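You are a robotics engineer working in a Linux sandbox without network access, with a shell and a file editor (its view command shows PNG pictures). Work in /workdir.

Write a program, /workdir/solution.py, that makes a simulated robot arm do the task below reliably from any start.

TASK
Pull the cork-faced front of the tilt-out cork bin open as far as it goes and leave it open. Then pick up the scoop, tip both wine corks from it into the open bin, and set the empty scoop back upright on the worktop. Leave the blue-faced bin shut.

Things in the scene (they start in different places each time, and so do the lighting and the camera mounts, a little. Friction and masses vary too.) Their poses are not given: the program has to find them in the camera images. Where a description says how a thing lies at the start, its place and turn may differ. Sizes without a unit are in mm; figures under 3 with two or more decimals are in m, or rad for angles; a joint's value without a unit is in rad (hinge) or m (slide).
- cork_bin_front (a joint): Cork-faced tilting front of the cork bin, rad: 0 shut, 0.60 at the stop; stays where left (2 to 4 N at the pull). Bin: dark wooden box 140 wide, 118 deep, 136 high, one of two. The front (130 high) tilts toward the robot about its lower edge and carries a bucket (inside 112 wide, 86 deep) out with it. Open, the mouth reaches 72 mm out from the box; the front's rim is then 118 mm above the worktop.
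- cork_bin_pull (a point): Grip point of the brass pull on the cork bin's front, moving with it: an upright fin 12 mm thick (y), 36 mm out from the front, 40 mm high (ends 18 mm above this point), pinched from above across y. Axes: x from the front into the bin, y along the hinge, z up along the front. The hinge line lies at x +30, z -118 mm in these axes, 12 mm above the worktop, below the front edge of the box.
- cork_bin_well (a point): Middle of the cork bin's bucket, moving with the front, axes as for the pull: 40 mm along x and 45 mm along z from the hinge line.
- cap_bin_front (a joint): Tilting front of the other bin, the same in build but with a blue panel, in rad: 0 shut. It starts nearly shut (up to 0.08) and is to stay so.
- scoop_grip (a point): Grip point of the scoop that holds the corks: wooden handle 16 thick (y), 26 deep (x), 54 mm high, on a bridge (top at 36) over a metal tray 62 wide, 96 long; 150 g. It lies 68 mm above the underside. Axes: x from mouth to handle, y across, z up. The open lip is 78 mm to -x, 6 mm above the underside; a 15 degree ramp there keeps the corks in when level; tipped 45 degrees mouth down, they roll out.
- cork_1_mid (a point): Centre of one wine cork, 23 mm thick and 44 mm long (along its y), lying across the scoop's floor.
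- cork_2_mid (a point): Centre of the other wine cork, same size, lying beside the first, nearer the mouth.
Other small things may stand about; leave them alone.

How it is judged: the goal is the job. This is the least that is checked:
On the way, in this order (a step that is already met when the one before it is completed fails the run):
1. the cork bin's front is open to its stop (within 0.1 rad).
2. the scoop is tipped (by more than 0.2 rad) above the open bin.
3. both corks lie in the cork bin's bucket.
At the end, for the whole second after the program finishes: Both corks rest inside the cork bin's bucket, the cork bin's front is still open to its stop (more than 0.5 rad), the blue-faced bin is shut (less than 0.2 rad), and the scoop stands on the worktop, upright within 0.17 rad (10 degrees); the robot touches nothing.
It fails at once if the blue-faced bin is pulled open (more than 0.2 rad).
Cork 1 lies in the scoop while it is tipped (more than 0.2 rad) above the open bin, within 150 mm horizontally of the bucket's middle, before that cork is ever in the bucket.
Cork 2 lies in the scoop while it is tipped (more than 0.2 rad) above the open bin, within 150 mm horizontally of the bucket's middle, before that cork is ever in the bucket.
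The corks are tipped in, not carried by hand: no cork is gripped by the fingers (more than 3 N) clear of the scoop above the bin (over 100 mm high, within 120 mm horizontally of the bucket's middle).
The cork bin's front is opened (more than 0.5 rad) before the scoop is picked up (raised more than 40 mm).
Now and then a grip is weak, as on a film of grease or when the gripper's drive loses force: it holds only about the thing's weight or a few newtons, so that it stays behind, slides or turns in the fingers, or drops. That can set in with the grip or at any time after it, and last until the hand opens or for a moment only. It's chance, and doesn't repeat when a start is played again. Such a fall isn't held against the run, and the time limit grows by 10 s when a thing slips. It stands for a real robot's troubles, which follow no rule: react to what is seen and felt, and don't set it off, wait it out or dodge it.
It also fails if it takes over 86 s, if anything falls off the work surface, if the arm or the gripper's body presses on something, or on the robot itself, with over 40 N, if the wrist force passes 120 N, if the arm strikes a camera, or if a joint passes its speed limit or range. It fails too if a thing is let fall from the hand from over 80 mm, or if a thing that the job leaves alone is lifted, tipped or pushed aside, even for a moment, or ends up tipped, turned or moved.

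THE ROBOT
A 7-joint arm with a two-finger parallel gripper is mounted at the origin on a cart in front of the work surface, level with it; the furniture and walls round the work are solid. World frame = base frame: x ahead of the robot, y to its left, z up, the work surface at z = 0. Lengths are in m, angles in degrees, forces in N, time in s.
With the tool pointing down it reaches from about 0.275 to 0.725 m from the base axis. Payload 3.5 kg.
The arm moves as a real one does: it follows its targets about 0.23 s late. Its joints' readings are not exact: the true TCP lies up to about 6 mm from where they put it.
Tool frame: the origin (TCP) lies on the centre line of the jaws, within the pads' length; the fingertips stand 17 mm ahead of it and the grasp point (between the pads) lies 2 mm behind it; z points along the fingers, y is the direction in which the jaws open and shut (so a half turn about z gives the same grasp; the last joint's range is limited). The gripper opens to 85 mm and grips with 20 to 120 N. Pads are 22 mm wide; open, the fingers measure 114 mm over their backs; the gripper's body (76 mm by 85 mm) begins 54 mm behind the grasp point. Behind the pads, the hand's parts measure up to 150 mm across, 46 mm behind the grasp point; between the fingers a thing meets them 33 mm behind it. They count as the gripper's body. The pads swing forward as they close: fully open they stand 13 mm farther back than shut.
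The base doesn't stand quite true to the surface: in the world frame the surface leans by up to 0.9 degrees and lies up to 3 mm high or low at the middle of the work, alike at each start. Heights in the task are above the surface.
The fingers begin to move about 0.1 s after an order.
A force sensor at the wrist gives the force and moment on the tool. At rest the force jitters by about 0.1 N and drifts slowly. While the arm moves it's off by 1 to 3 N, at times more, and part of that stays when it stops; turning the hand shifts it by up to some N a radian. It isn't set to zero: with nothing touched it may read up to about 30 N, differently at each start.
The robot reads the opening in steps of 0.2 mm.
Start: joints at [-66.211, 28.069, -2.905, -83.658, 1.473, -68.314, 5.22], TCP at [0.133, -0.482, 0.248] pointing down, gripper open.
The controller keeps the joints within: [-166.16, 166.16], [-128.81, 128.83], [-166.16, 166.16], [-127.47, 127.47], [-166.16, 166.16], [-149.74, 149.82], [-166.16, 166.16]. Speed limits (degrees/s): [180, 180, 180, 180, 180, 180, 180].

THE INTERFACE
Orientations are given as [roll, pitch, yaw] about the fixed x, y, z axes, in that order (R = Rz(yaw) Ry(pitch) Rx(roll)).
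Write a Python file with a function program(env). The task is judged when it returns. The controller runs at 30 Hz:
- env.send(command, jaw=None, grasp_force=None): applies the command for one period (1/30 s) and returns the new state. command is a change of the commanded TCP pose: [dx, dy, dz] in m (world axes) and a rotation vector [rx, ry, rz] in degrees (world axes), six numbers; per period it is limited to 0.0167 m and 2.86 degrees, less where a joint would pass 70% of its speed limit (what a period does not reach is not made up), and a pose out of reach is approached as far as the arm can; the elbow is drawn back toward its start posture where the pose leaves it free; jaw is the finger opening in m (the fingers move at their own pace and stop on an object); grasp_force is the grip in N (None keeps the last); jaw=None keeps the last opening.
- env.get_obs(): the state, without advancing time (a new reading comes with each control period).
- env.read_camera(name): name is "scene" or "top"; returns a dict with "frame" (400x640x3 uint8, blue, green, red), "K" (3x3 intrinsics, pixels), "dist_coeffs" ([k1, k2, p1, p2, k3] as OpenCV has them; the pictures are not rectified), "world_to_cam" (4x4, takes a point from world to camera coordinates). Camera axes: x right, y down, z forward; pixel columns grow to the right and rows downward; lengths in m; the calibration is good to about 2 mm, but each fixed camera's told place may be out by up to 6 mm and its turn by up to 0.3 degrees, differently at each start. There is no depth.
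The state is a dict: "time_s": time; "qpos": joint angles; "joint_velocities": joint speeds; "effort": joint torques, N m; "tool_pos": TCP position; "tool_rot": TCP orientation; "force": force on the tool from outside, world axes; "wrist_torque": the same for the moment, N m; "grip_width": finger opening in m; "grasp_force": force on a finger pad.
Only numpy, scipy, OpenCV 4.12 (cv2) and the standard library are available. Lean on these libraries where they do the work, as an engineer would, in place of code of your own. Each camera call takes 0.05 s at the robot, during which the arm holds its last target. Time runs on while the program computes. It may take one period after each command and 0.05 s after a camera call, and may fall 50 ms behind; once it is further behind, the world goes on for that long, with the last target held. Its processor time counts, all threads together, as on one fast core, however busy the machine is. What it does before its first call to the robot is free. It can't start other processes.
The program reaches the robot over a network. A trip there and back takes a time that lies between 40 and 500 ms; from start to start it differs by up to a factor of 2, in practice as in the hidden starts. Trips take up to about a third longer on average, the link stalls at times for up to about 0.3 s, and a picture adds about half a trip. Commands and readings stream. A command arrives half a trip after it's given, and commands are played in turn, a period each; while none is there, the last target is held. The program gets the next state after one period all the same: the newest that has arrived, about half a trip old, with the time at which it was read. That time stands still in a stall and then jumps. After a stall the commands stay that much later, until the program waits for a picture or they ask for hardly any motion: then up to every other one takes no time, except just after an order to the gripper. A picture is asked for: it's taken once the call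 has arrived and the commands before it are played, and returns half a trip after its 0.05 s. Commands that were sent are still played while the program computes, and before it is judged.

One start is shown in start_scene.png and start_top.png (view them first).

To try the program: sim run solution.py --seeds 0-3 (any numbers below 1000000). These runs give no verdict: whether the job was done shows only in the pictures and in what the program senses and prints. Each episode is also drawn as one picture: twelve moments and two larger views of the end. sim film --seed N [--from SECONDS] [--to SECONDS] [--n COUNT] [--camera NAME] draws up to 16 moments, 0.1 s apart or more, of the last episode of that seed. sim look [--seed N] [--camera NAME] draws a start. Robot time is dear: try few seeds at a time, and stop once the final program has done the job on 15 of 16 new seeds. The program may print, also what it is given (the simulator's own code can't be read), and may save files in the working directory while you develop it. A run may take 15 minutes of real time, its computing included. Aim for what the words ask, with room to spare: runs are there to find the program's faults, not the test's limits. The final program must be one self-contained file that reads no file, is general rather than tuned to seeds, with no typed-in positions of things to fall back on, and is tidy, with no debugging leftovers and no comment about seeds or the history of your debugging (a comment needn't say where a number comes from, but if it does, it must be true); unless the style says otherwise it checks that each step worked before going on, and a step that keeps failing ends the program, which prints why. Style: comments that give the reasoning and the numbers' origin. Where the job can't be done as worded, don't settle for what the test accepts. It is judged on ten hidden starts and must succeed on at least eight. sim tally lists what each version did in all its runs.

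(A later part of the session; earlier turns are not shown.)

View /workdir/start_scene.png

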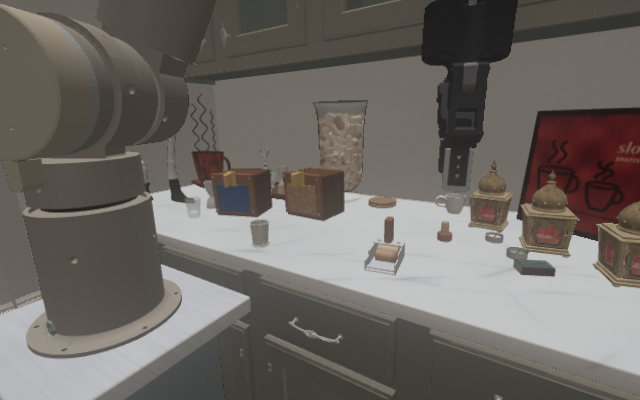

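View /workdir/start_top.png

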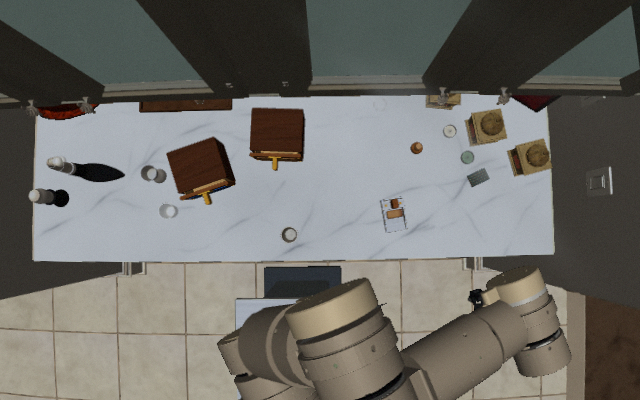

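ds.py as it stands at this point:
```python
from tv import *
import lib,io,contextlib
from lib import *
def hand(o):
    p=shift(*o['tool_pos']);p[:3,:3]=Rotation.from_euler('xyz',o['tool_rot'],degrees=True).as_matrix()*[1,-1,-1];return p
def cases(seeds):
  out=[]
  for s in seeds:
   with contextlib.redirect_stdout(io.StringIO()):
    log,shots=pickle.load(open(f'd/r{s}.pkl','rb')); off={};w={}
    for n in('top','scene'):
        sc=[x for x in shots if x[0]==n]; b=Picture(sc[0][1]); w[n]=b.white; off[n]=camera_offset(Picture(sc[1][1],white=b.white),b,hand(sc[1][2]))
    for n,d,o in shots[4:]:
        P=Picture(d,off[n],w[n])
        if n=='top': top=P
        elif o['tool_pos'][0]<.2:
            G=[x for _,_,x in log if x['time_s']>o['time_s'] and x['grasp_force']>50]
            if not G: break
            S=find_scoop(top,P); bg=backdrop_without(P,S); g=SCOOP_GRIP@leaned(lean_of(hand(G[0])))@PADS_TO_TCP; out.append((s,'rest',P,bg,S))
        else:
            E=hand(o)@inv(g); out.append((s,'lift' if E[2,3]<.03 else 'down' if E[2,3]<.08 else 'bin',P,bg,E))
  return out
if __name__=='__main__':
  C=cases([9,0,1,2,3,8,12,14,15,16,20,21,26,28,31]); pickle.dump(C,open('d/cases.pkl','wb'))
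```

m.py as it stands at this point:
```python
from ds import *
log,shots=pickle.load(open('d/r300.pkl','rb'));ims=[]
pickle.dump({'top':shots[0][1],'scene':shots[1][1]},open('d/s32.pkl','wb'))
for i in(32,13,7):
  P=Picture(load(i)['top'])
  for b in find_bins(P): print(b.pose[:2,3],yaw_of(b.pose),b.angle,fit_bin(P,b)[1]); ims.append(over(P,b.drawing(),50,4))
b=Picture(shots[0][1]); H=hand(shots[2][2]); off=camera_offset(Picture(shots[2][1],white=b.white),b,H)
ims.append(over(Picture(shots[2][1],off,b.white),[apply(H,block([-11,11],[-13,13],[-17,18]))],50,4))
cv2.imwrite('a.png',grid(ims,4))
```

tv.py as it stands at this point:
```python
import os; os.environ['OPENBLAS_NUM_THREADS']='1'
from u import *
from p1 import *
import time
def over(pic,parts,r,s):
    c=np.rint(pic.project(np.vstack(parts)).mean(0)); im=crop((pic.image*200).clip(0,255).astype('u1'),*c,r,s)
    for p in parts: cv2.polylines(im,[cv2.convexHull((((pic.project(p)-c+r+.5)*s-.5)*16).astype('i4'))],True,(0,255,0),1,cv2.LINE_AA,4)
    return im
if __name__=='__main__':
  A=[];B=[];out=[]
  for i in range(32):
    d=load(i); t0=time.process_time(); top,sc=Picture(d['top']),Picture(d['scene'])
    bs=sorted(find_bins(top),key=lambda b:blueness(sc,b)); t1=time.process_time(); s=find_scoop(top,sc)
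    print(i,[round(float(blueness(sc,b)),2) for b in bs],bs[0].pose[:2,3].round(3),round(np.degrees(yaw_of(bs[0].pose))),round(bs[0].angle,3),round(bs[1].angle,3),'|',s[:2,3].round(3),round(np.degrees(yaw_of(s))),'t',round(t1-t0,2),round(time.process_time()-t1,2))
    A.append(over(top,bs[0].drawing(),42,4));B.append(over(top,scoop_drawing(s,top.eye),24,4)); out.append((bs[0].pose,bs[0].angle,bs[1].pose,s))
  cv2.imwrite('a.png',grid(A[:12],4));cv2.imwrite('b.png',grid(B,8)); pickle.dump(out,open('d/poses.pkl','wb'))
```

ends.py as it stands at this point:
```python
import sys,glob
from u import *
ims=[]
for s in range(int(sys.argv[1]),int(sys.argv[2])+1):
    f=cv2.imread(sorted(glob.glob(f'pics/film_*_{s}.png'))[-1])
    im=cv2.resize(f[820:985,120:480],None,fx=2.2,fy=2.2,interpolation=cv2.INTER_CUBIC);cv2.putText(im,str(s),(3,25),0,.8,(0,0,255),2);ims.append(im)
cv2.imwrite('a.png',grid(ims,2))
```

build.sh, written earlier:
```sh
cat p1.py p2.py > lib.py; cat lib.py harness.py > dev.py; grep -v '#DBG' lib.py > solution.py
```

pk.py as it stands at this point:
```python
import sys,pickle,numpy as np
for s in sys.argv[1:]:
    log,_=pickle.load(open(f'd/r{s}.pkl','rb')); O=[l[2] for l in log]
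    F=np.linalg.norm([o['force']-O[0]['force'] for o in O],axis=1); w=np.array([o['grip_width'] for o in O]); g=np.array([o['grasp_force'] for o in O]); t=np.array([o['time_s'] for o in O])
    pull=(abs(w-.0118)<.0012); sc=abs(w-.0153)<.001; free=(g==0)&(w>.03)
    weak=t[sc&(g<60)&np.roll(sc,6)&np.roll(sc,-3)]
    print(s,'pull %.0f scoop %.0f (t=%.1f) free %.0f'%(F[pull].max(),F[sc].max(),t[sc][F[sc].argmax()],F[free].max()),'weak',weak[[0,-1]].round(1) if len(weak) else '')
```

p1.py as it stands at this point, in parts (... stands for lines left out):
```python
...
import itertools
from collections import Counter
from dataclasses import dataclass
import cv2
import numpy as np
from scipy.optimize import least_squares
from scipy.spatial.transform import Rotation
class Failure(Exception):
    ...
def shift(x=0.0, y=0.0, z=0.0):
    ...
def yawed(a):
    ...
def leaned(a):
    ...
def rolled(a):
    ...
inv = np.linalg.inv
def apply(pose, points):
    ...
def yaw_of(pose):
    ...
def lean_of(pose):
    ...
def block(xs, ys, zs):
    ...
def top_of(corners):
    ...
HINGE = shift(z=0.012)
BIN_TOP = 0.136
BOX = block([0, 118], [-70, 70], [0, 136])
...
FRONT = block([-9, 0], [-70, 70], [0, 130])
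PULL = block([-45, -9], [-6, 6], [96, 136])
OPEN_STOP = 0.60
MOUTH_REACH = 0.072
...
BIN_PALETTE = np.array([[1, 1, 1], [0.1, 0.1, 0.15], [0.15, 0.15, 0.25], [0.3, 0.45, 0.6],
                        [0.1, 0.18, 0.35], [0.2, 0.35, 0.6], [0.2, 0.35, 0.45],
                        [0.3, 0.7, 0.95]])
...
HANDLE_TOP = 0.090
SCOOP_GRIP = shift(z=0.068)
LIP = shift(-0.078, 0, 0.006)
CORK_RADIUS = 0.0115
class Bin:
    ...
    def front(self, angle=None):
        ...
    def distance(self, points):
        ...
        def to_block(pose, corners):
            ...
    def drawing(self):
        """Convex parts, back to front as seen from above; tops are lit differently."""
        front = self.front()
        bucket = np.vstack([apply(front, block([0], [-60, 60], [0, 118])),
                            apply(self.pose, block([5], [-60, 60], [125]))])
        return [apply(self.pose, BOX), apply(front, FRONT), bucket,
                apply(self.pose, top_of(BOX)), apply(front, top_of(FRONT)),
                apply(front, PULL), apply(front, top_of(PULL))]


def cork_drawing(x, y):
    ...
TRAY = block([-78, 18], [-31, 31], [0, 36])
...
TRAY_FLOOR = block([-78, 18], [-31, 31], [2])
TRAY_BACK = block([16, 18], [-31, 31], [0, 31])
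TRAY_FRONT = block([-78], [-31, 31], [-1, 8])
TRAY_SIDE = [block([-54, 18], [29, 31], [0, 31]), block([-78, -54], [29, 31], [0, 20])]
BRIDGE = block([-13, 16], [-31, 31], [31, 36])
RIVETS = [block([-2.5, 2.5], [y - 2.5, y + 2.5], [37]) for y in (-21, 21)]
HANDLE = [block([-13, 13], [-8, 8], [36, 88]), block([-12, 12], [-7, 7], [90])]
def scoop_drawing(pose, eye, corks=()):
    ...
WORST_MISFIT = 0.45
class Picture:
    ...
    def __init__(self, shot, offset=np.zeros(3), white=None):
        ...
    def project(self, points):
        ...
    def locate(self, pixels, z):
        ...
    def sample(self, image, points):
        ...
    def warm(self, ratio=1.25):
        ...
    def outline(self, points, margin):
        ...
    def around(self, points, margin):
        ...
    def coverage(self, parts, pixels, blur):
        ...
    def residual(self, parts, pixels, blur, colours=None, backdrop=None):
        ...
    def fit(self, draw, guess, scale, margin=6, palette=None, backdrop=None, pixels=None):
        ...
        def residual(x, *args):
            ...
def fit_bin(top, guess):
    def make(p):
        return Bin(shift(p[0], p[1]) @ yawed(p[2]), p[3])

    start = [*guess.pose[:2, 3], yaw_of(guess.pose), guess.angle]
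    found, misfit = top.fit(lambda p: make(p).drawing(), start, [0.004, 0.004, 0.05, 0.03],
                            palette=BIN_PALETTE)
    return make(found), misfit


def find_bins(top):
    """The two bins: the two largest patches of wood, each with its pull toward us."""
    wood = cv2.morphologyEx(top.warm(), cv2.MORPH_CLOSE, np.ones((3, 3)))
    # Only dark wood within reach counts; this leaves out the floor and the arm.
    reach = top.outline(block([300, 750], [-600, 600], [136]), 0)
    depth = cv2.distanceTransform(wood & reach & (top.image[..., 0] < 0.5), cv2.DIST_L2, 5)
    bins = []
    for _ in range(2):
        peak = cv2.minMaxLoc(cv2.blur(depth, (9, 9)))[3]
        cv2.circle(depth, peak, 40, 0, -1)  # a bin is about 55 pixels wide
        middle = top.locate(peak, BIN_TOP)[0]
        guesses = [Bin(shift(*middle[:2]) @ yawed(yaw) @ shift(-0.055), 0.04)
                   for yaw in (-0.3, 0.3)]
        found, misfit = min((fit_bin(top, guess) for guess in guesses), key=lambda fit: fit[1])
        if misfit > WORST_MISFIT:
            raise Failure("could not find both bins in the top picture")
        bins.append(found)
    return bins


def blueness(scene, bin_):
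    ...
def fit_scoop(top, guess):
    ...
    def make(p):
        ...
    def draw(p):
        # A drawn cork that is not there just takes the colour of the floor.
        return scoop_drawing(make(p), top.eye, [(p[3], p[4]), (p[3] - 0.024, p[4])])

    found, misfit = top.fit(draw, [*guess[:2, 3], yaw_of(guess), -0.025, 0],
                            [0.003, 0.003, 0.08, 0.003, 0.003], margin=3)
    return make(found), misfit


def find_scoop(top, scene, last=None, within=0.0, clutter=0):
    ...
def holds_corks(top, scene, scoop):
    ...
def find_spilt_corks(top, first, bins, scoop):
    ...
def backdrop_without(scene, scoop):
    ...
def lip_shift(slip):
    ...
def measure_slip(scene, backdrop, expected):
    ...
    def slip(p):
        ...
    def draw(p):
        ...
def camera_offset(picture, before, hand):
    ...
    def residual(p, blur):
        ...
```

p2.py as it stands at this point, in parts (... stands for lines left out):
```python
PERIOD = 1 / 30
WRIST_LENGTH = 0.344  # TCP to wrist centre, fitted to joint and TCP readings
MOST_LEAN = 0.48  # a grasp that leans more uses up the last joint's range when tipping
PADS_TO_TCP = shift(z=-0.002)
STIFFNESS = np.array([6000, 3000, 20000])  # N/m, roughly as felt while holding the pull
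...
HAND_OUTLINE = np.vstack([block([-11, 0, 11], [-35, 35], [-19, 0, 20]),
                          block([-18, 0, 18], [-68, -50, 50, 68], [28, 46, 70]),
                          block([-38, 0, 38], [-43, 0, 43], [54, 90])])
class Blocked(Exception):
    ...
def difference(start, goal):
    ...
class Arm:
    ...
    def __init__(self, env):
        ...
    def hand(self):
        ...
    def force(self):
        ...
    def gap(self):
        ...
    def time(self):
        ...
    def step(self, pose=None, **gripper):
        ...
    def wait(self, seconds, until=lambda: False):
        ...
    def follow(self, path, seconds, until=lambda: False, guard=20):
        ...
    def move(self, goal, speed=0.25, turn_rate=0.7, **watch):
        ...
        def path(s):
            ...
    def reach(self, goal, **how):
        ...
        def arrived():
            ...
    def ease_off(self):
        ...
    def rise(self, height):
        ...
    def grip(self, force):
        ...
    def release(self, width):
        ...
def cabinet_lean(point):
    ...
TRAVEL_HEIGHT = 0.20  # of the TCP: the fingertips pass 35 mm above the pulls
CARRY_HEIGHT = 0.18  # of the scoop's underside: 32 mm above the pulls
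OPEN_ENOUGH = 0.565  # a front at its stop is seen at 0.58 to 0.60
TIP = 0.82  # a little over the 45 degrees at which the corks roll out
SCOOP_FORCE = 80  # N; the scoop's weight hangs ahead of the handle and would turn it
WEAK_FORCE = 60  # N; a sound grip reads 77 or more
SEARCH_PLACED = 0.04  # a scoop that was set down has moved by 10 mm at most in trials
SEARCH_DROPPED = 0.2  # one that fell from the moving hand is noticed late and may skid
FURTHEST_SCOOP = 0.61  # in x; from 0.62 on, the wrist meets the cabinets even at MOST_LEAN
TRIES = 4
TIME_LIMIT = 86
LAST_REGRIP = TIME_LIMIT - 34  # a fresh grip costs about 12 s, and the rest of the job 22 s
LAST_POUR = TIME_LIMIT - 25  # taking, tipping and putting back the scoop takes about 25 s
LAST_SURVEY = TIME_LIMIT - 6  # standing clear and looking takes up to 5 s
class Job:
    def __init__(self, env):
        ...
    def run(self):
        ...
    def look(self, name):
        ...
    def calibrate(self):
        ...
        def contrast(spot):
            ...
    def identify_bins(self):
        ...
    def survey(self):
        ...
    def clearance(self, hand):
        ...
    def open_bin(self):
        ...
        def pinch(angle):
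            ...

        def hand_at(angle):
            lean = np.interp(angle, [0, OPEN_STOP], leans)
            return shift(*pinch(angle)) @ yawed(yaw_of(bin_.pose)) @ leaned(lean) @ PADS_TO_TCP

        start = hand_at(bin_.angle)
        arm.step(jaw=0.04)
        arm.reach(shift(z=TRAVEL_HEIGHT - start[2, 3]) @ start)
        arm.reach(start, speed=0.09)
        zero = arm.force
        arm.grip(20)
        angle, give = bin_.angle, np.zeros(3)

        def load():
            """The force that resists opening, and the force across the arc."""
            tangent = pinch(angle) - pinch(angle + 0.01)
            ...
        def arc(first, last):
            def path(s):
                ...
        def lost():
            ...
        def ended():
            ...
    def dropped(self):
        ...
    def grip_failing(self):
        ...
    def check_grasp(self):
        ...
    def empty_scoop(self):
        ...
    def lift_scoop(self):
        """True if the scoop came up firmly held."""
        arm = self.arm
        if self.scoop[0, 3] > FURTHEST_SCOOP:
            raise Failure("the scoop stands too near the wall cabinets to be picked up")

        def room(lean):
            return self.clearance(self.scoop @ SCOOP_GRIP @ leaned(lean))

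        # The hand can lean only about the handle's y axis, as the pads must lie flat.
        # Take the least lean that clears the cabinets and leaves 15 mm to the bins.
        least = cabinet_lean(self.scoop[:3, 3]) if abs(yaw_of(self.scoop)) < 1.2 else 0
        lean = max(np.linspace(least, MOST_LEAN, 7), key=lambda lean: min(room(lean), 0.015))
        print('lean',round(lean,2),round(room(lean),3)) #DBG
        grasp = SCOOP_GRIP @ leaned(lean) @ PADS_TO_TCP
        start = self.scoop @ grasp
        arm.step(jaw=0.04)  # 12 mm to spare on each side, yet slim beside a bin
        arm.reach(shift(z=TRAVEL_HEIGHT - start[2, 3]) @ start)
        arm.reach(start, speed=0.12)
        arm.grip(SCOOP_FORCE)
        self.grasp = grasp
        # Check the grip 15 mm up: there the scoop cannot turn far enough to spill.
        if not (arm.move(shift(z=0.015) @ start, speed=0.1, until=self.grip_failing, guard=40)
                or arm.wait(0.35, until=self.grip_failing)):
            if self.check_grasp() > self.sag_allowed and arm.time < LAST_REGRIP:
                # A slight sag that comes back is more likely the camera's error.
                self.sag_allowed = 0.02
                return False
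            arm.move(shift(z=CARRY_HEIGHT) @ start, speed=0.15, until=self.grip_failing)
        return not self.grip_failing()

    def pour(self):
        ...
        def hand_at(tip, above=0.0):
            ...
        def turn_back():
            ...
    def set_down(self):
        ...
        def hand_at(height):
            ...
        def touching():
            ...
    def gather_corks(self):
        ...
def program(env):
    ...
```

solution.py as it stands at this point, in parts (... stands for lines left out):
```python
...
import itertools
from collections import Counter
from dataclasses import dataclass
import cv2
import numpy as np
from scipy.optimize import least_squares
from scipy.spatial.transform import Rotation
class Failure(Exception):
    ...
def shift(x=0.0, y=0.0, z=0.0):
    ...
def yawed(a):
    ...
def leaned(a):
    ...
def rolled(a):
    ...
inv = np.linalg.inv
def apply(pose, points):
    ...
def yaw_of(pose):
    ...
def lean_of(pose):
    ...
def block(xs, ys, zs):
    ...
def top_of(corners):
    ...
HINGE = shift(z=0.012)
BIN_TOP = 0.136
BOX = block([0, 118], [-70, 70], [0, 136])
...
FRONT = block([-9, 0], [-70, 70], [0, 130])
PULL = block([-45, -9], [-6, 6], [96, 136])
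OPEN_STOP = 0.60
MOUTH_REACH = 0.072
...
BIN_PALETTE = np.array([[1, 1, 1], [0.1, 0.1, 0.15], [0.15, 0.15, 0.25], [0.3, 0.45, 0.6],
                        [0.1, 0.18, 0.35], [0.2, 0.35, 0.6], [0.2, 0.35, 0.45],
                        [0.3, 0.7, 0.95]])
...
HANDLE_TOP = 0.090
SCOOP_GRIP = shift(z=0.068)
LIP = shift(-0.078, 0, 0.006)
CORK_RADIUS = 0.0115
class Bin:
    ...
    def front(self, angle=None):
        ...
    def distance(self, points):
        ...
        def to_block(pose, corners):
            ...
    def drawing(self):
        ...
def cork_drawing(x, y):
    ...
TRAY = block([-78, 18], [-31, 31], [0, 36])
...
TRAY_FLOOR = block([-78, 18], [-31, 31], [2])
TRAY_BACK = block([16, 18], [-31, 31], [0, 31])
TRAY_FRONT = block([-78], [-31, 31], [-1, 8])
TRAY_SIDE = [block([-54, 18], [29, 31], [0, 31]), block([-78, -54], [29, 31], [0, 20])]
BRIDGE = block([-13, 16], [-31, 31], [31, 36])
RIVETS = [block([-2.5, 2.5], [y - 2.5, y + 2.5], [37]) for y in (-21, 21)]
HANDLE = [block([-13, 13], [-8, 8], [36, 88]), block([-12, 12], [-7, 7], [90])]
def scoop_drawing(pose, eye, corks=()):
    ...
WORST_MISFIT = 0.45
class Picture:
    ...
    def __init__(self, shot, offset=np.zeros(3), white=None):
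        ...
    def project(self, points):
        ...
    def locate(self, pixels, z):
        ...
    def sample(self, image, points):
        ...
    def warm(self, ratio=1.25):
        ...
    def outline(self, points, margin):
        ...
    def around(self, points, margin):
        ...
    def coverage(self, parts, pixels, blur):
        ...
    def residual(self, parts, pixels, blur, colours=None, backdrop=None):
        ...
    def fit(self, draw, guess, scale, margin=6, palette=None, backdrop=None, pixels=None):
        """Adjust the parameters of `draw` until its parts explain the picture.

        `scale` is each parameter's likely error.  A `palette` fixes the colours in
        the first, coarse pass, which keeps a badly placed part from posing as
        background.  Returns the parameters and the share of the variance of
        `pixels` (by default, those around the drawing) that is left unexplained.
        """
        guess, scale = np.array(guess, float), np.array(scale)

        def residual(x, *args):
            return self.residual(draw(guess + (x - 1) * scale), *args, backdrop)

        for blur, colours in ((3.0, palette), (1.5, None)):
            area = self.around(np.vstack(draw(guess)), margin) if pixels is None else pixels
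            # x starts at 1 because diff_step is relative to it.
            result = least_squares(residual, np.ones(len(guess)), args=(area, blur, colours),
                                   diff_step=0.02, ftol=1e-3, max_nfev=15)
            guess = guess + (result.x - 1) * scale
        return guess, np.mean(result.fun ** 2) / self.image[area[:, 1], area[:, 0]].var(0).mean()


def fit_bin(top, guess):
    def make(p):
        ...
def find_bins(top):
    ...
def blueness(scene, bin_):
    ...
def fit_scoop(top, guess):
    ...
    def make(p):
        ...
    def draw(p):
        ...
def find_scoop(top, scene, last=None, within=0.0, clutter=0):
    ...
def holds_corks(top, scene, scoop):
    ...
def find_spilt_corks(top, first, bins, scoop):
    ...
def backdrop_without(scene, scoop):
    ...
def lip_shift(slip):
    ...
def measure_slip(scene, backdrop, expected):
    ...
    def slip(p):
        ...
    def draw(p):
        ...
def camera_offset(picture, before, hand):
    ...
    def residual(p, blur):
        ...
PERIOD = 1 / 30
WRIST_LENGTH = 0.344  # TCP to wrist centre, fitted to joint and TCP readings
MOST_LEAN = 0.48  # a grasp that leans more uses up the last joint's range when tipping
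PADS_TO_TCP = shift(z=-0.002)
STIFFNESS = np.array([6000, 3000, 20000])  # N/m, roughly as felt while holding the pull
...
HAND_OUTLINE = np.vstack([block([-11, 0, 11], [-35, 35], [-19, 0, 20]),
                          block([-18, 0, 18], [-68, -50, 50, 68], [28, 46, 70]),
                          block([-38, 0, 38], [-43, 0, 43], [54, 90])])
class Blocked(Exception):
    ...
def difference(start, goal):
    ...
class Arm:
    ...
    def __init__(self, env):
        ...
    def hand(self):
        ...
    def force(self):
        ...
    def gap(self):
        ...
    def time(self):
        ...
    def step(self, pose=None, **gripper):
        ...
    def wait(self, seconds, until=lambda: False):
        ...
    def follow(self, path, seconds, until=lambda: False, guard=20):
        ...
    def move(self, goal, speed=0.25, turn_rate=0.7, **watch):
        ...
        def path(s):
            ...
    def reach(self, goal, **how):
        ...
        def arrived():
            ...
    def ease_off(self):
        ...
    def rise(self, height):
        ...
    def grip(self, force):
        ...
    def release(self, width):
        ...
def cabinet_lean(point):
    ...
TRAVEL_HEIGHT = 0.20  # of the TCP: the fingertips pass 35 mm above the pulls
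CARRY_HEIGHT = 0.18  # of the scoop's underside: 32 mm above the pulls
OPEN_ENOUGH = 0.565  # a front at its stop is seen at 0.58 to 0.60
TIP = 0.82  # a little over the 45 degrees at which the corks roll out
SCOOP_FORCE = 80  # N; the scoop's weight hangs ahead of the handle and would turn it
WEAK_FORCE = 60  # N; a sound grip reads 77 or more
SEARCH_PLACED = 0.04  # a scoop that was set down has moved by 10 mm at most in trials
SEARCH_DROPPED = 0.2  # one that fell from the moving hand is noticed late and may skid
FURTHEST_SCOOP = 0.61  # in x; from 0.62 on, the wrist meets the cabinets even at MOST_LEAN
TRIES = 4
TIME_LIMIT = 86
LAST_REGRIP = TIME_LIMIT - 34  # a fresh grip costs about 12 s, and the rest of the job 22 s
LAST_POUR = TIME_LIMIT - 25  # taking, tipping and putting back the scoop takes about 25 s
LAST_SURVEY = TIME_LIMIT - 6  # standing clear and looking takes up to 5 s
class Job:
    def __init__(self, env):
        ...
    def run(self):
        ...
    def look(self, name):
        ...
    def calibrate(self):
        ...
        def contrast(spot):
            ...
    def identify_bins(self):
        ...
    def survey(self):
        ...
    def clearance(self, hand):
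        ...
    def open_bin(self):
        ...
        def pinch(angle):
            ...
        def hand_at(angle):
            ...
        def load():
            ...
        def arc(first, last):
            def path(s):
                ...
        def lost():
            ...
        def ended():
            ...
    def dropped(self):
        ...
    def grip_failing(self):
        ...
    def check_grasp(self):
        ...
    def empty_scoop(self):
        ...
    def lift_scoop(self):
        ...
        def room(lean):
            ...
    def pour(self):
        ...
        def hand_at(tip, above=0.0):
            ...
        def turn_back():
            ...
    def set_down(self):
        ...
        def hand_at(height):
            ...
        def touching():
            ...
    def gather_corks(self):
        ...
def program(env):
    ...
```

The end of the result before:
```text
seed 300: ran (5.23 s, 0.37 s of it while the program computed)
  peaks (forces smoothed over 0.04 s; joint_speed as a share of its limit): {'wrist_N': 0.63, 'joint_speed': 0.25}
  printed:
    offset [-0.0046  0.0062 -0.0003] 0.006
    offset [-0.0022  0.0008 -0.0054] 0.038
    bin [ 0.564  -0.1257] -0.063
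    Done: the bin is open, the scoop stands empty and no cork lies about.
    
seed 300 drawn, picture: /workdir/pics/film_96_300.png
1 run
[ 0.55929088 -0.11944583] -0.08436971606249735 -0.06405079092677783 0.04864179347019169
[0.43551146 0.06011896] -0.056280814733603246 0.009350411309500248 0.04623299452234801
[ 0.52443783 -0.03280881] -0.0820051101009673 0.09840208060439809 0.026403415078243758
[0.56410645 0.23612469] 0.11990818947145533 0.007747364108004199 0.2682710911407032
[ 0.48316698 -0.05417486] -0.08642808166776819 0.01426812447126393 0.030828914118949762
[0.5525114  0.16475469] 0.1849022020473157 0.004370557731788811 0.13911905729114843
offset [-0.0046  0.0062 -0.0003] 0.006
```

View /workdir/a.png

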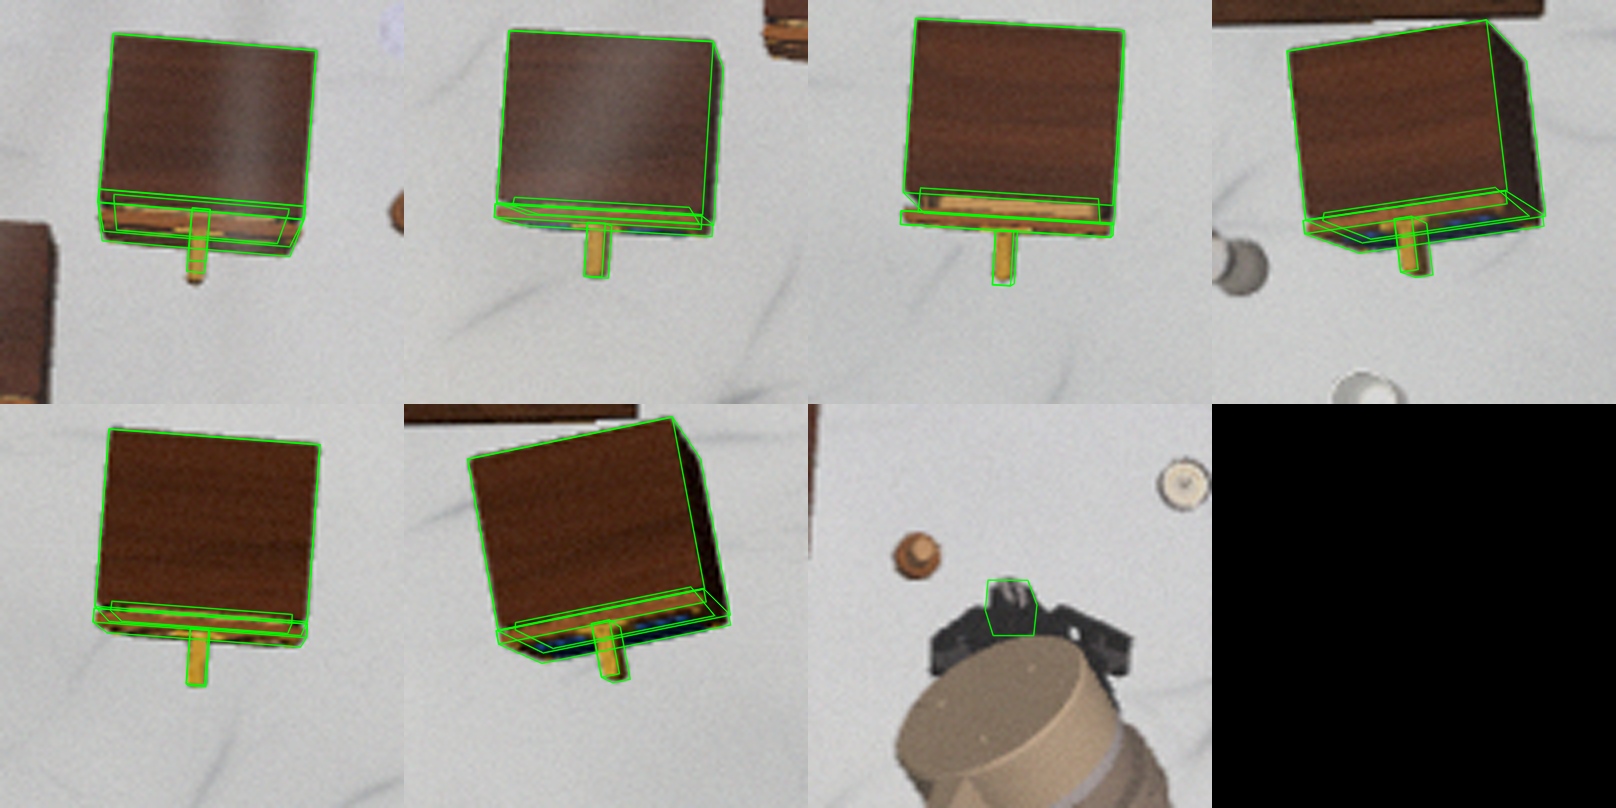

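```bash
cd /workdir; cat > m.py <<'E'
from ds import *
from scipy.ndimage import map_coordinates
E=[];A=[]
for i in range(33):
  P=Picture(load(i)['top'])
  for b in find_bins(P):
    xs=np.arange(-70,-25,.25); uv=P.project(apply(b.front(),block(xs,[0],[130]))); v=map_coordinates(P.image[...,0],uv.T[::-1],order=1)
    E.append(xs[np.where(v>.62)[0][-1]]+45);A.append(b.angle)
print('tip error mm: mean %.1f sd %.1f min %.1f max %.1f'%(np.mean(E),np.std(E),min(E),max(E)),'angles',round(min(A),3),round(max(A),3))
out=[]
for s in (0,1,2,3,8,9,12,14,15,16,20,21,22,26,28,31,214):
    log,shots=pickle.load(open(f'd/r{s}.pkl','rb')); P=Picture(shots[0][1]); b=min(find_bins(P),key=lambda b:blueness(Picture(shots[1][1]),b))
    for k in (4,[i for i,x in enumerate(shots) if x[0]=='top'][-1]):
        T=Picture(shots[k][1],white=P.white); out.append(min((fit_bin(T,Bin(b.pose,a)) for a in(.05,.22,.4,.57)),key=lambda f:f[1])[0].angle)
print(np.round(out,3))
E
python3 m.py; python3 - <<'E'
s=open('p1.py').read()
s=s.replace('''        bucket = np.vstack([apply(front, block([0], [-60, 60], [0, 118])),
                            apply(self.pose, block([5], [-60, 60], [125]))])''','''        mouth = np.vstack([apply(front, block([0], [-60, 60], [130])),
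                           apply(self.pose, block([10], [-60, 60], [136]))])''').replace("FRONT), bucket,","FRONT), mouth,")
s=s.replace("    wood = cv2.morphologyEx(top.warm(), ","    # A low ratio, because glare can pale the wood.\n    wood = cv2.morphologyEx(top.warm(1.08), ").replace("top.image[..., 0] < 0.5","top.image[..., 0] < 0.55")
s=s.replace("    return make(found), misfit\n\n\ndef find_bins","    found[3] = max(found[3], 0)\n    return make(found), misfit\n\n\ndef find_bins")
open('p1.py','w').write(s)
s=open('p2.py').read()
s=s.replace('''        arm.reach(shift(z=TRAVEL_HEIGHT - start[2, 3]) @ start)
        arm.reach(start, speed=0.09)
''','''        # Come down 15 mm further out and slide in: should the fingers meet the front,
        # they do so sideways, where the arm is soft.
        outside = shift(*-0.015 * bin_.pose[:3, 0]) @ start
        arm.reach(shift(z=TRAVEL_HEIGHT - start[2, 3]) @ outside)
        arm.move(outside, speed=0.1)
        arm.reach(start, speed=0.025)
''')
open('p2.py','w').write(s)
E
sh build.sh; python3 m.py; python3 tv.py > /dev/null;  python3 -c "
import pickle,numpy as np
A,B=[pickle.load(open(f'd/poses{k}.pkl','rb')) for k in('','0')]
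print([max(abs(a[i]-b[i])[:,3].max() for a,b in zip(A,B)) for i in (0,2,3)])"
```

```text
tip error mm: mean -1.1 sd 2.7 min -15.8 max 3.5 angles -0.064 0.098
[0.592 0.592 0.585 0.585 0.588 0.588 0.589 0.589 0.583 0.582 0.277 0.588
 0.582 0.582 0.591 0.591 0.586 0.587 0.582 0.582 0.593 0.592 0.595 0.596
 0.594 0.594 0.585 0.584 0.585 0.585 0.582 0.582 0.588 0.589]
tip error mm: mean -0.4 sd 1.6 min -4.0 max 6.8 angles 0.0 0.099
[0.59  0.59  0.586 0.586 0.588 0.588 0.589 0.589 0.582 0.582 0.277 0.588
 0.582 0.582 0.592 0.592 0.586 0.586 0.582 0.582 0.593 0.593 0.595 0.595
 0.595 0.594 0.585 0.584 0.584 0.584 0.582 0.582 0.587 0.589]
[np.float64(0.000531875454018893), np.float64(0.0007930617559849251), np.float64(0.00031662582146596563)]
```

```bash
cd /workdir; sed -n 1,8p m.py > m2.py; echo 'print([(i//2,round(float(e),1),round(float(a),3)) for i,(e,a) in enumerate(zip(E,A)) if abs(e)>2.5])' >> m2.py; python3 m2.py; sed -i 's/(1.5, None)):/(1.5, palette)):/' lib.py; python3 m2.py; python3 m.py | tail -3; sh build.sh
```

```text
[(2, -2.8, 0.029), (13, -2.8, 0.008), (21, 6.8, 0.068), (31, -4.0, 0.004), (32, -3.5, 0.023)]
[(2, 4.0, 0.083), (5, 3.2, 0.07), (7, 4.8, 0.072), (7, -2.8, 0.007), (8, -3.2, 0.003), (10, 4.5, 0.101), (13, -2.8, 0.009), (14, 3.2, 0.067), (22, 4.0, 0.071), (31, -4.0, 0.004), (32, 3.5, 0.05), (32, 5.2, 0.089)]
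[0.585 0.585 0.582 0.582 0.587 0.586 0.586 0.586 0.581 0.581 0.275 0.585
 0.579 0.578 0.586 0.586 0.582 0.582 0.581 0.581 0.589 0.59  0.582 0.583
 0.587 0.586 0.581 0.58  0.583 0.583 0.581 0.58  0.584 0.583]
```

```bash
cd /workdir; sim run solution.py --seeds 300,400-407 | grep -v 'drawn\|printed'; python3 ends.py 400 407
```

View /workdir/a.png

```text
seed 300: ran (45.33 s, 3.35 s of it while the program computed)
  peaks (forces smoothed over 0.04 s; joint_speed as a share of its limit): {'wrist_N': 20.55, 'joint_speed': 0.42}
    Done: the bin is open, the scoop stands empty and no cork lies about.
seed 400: ran (46.3 s, 3.42 s of it while the program computed)
  peaks (forces smoothed over 0.04 s; joint_speed as a share of its limit): {'wrist_N': 27.91, 'joint_speed': 0.38}
    Done: the bin is open, the scoop stands empty and no cork lies about.
seed 401: ran (51.31 s, 3.23 s of it while the program computed)
  peaks (forces smoothed over 0.04 s; joint_speed as a share of its limit): {'wrist_N': 25.87, 'joint_speed': 0.45}
    The scoop has moved in the fingers.
    Done: the bin is open, the scoop stands empty and no cork lies about.
seed 402: ran (46.78 s, 2.74 s of it while the program computed)
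  peaks (forces smoothed over 0.04 s; joint_speed as a share of its limit): {'wrist_N': 30.01, 'joint_speed': 0.42}
    Done: the bin is open, the scoop stands empty and no cork lies about.
seed 403: ran (47.86 s, 3.15 s of it while the program computed)
  peaks (forces smoothed over 0.04 s; joint_speed as a share of its limit): {'wrist_N': 27.91, 'joint_speed': 0.31}
    Done: the bin is open, the scoop stands empty and no cork lies about.
seed 404: ran (50.75 s, 3.15 s of it while the program computed)
  peaks (forces smoothed over 0.04 s; joint_speed as a share of its limit): {'wrist_N': 37.65, 'joint_speed': 0.43}
    Done: the bin is open, the scoop stands empty and no cork lies about.
seed 405: ran (48.5 s, 3.08 s of it while the program computed)
  peaks (forces smoothed over 0.04 s; joint_speed as a share of its limit): {'wrist_N': 29.02, 'joint_speed': 0.37}
    Done: the bin is open, the scoop stands empty and no cork lies about.
seed 406: ran (48.23 s, 2.85 s of it while the program computed)
  peaks (forces smoothed over 0.04 s; joint_speed as a share of its limit): {'wrist_N': 30.8, 'joint_speed': 0.47}
    Done: the bin is open, the scoop stands empty and no cork lies about.
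seed 407: ran (47.77 s, 2.92 s of it while the program computed)
  peaks (forces smoothed over 0.04 s; joint_speed as a share of its limit): {'wrist_N': 27.39, 'joint_speed': 0.43}
    Done: the bin is open, the scoop stands empty and no cork lies about.
9 run
```

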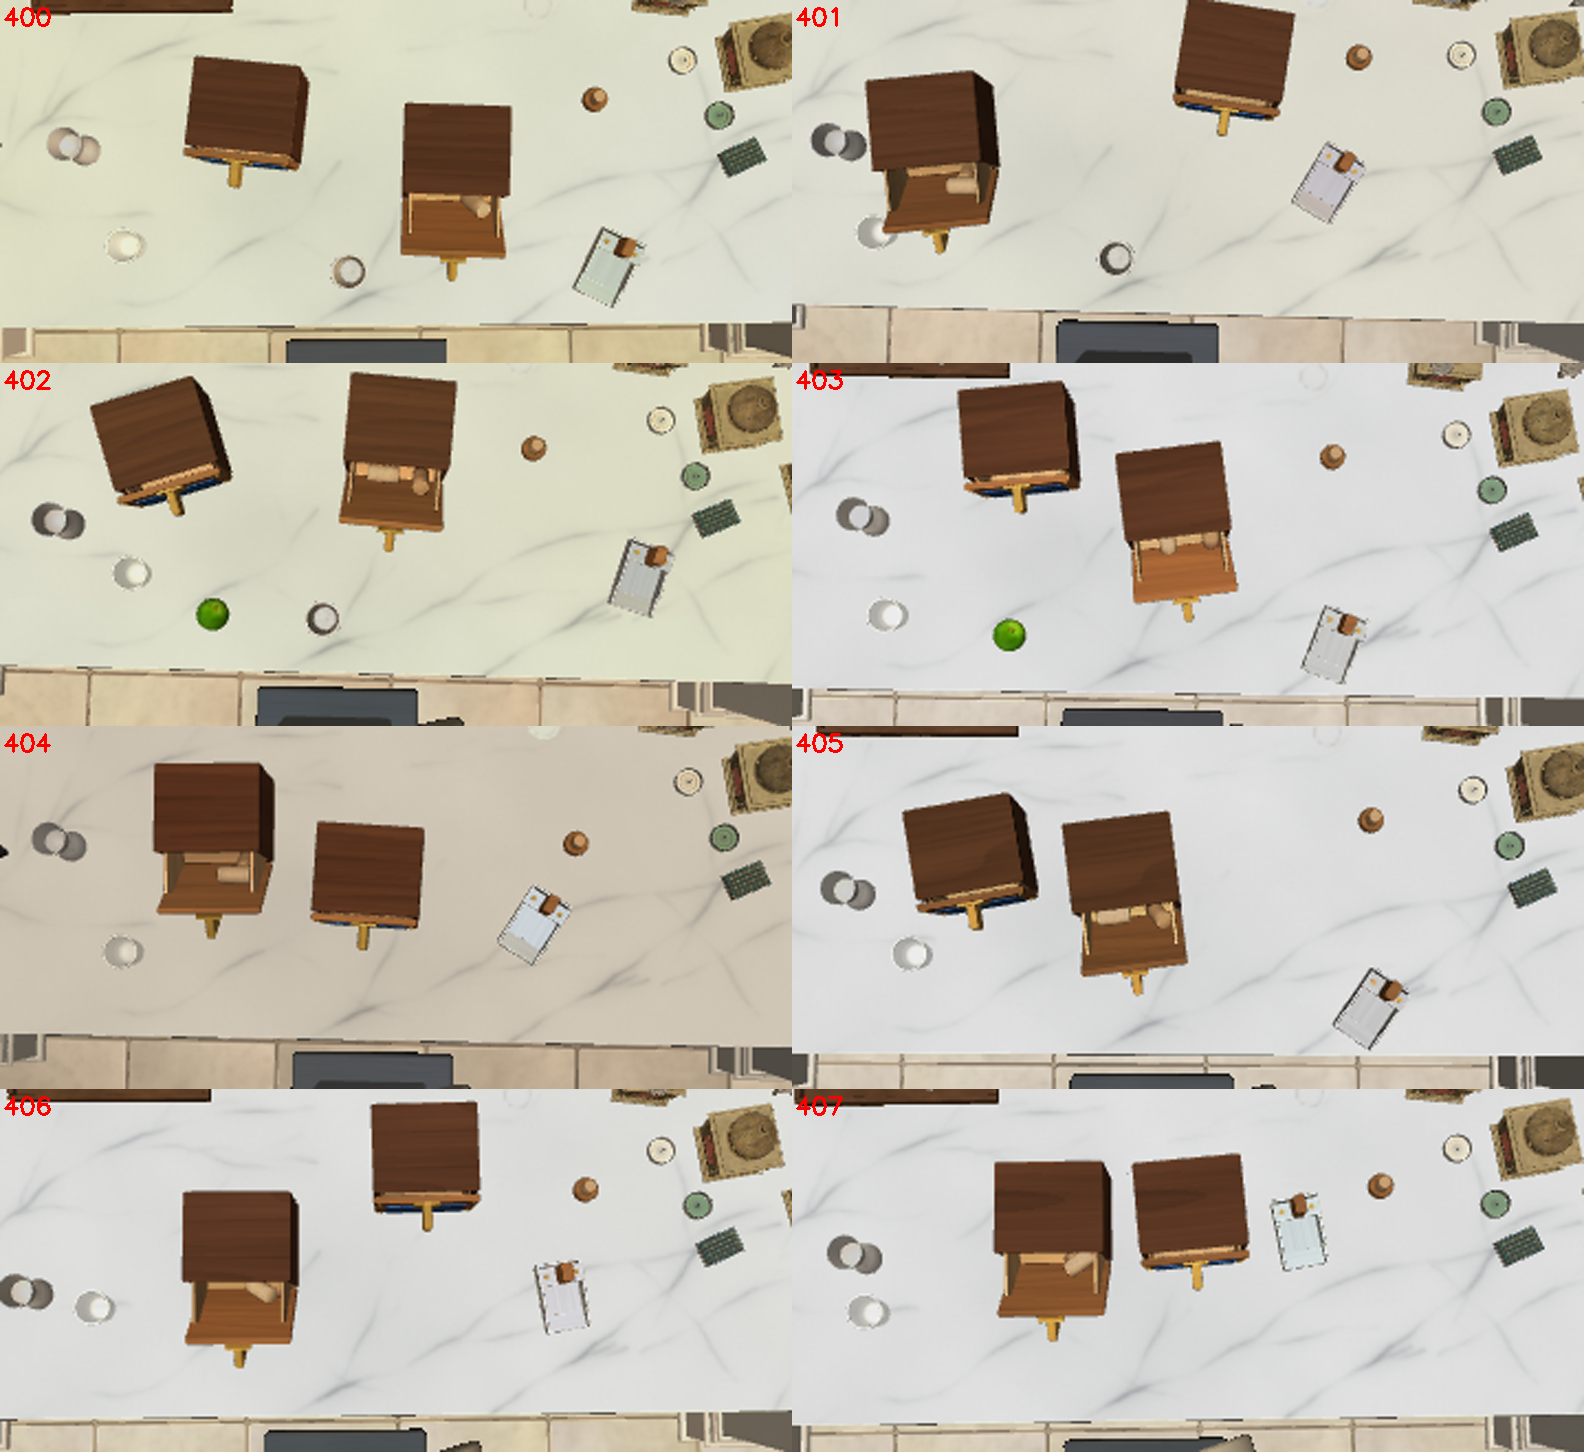

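```bash
cd /workdir; sim run solution.py --seeds 408-415 | grep -v 'drawn\|printed'; python3 ends.py 408 415; sim tally; grep -n -i 'seed\|DBG\|pickle' solution.py; awk 'length>99' solution.py
```

View /workdir/a.png

```text
seed 408: ran (50.13 s, 2.96 s of it while the program computed)
  peaks (forces smoothed over 0.04 s; joint_speed as a share of its limit): {'wrist_N': 22.56, 'joint_speed': 0.49}
    Done: the bin is open, the scoop stands empty and no cork lies about.
seed 409: ran (49.67 s, 2.99 s of it while the program computed)
  peaks (forces smoothed over 0.04 s; joint_speed as a share of its limit): {'wrist_N': 27.26, 'joint_speed': 0.43}
    Done: the bin is open, the scoop stands empty and no cork lies about.
seed 410: ran (49.54 s, 3.08 s of it while the program computed)
  peaks (forces smoothed over 0.04 s; joint_speed as a share of its limit): {'wrist_N': 25.24, 'joint_speed': 0.54}
    Done: the bin is open, the scoop stands empty and no cork lies about.
seed 411: ran (47.56 s, 2.69 s of it while the program computed)
  peaks (forces smoothed over 0.04 s; joint_speed as a share of its limit): {'wrist_N': 28.6, 'joint_speed': 0.39}
    Done: the bin is open, the scoop stands empty and no cork lies about.
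seed 412: ran (51.49 s, 3.25 s of it while the program computed)
  peaks (forces smoothed over 0.04 s; joint_speed as a share of its limit): {'wrist_N': 23.59, 'joint_speed': 0.49}
    Done: the bin is open, the scoop stands empty and no cork lies about.
seed 413: ran (48.13 s, 3.15 s of it while the program computed)
  peaks (forces smoothed over 0.04 s; joint_speed as a share of its limit): {'wrist_N': 20.83, 'joint_speed': 0.44}
    Done: the bin is open, the scoop stands empty and no cork lies about.
seed 414: ran (48.48 s, 3.23 s of it while the program computed)
  peaks (forces smoothed over 0.04 s; joint_speed as a share of its limit): {'wrist_N': 43.8, 'joint_speed': 0.37}
    Done: the bin is open, the scoop stands empty and no cork lies about.
seed 415: ran (48.43 s, 3.08 s of it while the program computed)
  peaks (forces smoothed over 0.04 s; joint_speed as a share of its limit): {'wrist_N': 19.69, 'joint_speed': 0.49}
    Done: the bin is open, the scoop stands empty and no cork lies about.
8 run
versions 1-6: 47 runs
version 7, inj9.py: 1 runs, on seeds 9; peak wrist force 27 N, highest fall 60 mm, largest shift of a thing to be left alone 0 mm
version 8, inj20.py: 1 runs, on seeds 20; peak wrist force 26 N, highest fall 65 mm, largest shift of a thing to be left alone 0 mm
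version 9, inj21.py: 1 runs, on seeds 21; peak wrist force 28 N, highest fall 146 mm, largest shift of a thing to be left alone 0 mm
version 10, inj.py: 1 runs, on seeds 22; peak wrist force 44 N, highest fall 16 mm, largest shift of a thing to be left alone 0 mm
version 11, inj.py: 1 runs, on seeds 22; peak wrist force 56 N, highest fall 22 mm, largest shift of a thing to be left alone 0 mm
version 12, inj.py: 1 runs, on seeds 22; peak wrist force 46 N, highest fall 62 mm, largest shift of a thing to be left alone 0 mm
version 13, solution.py: 16 runs, on seeds 100-115; peak wrist force 33 N, highest fall 81 mm, largest shift of a thing to be left alone 0 mm
version 14, solution.py: 16 runs, on seeds 200-215; peak wrist force 40 N, highest fall 72 mm, largest shift of a thing to be left alone 0 mm
version 15, dev.py: 1 runs, on seeds 214; peak wrist force 32 N, highest fall 52 mm, largest shift of a thing to be left alone 0 mm
version 16, solution.py: 9 runs, on seeds 214,300-307; peak wrist force 124 N, highest fall 69 mm, largest shift of a thing to be left alone 0 mm
version 17, inj.py: 1 runs, on seeds 300; peak wrist force 1 N, highest fall 0 mm, largest shift of a thing to be left alone 0 mm
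version 18, solution.py as it stands: 17 runs, on seeds 300,400-415; peak wrist force 44 N, highest fall 77 mm, largest shift of a thing to be left alone 0 mm
```

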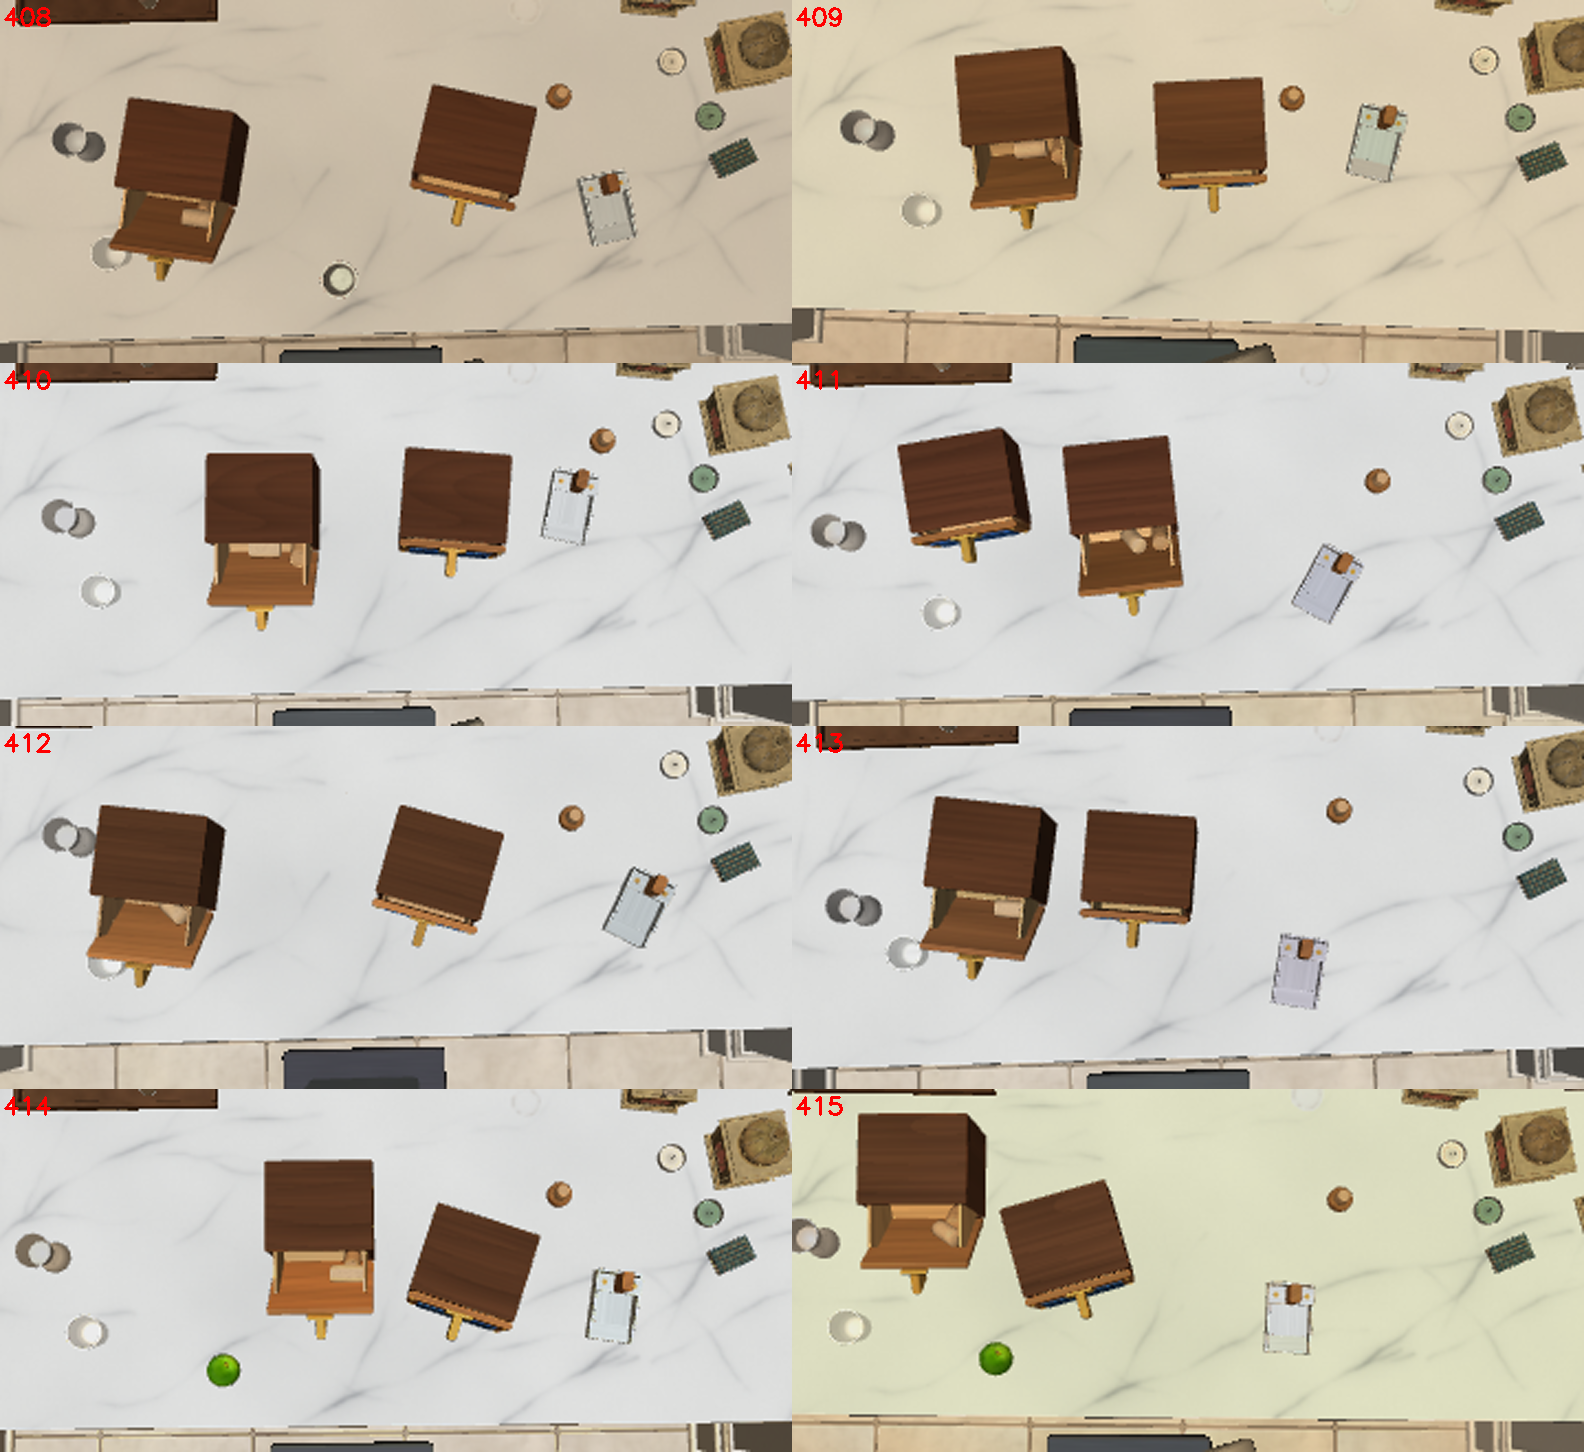

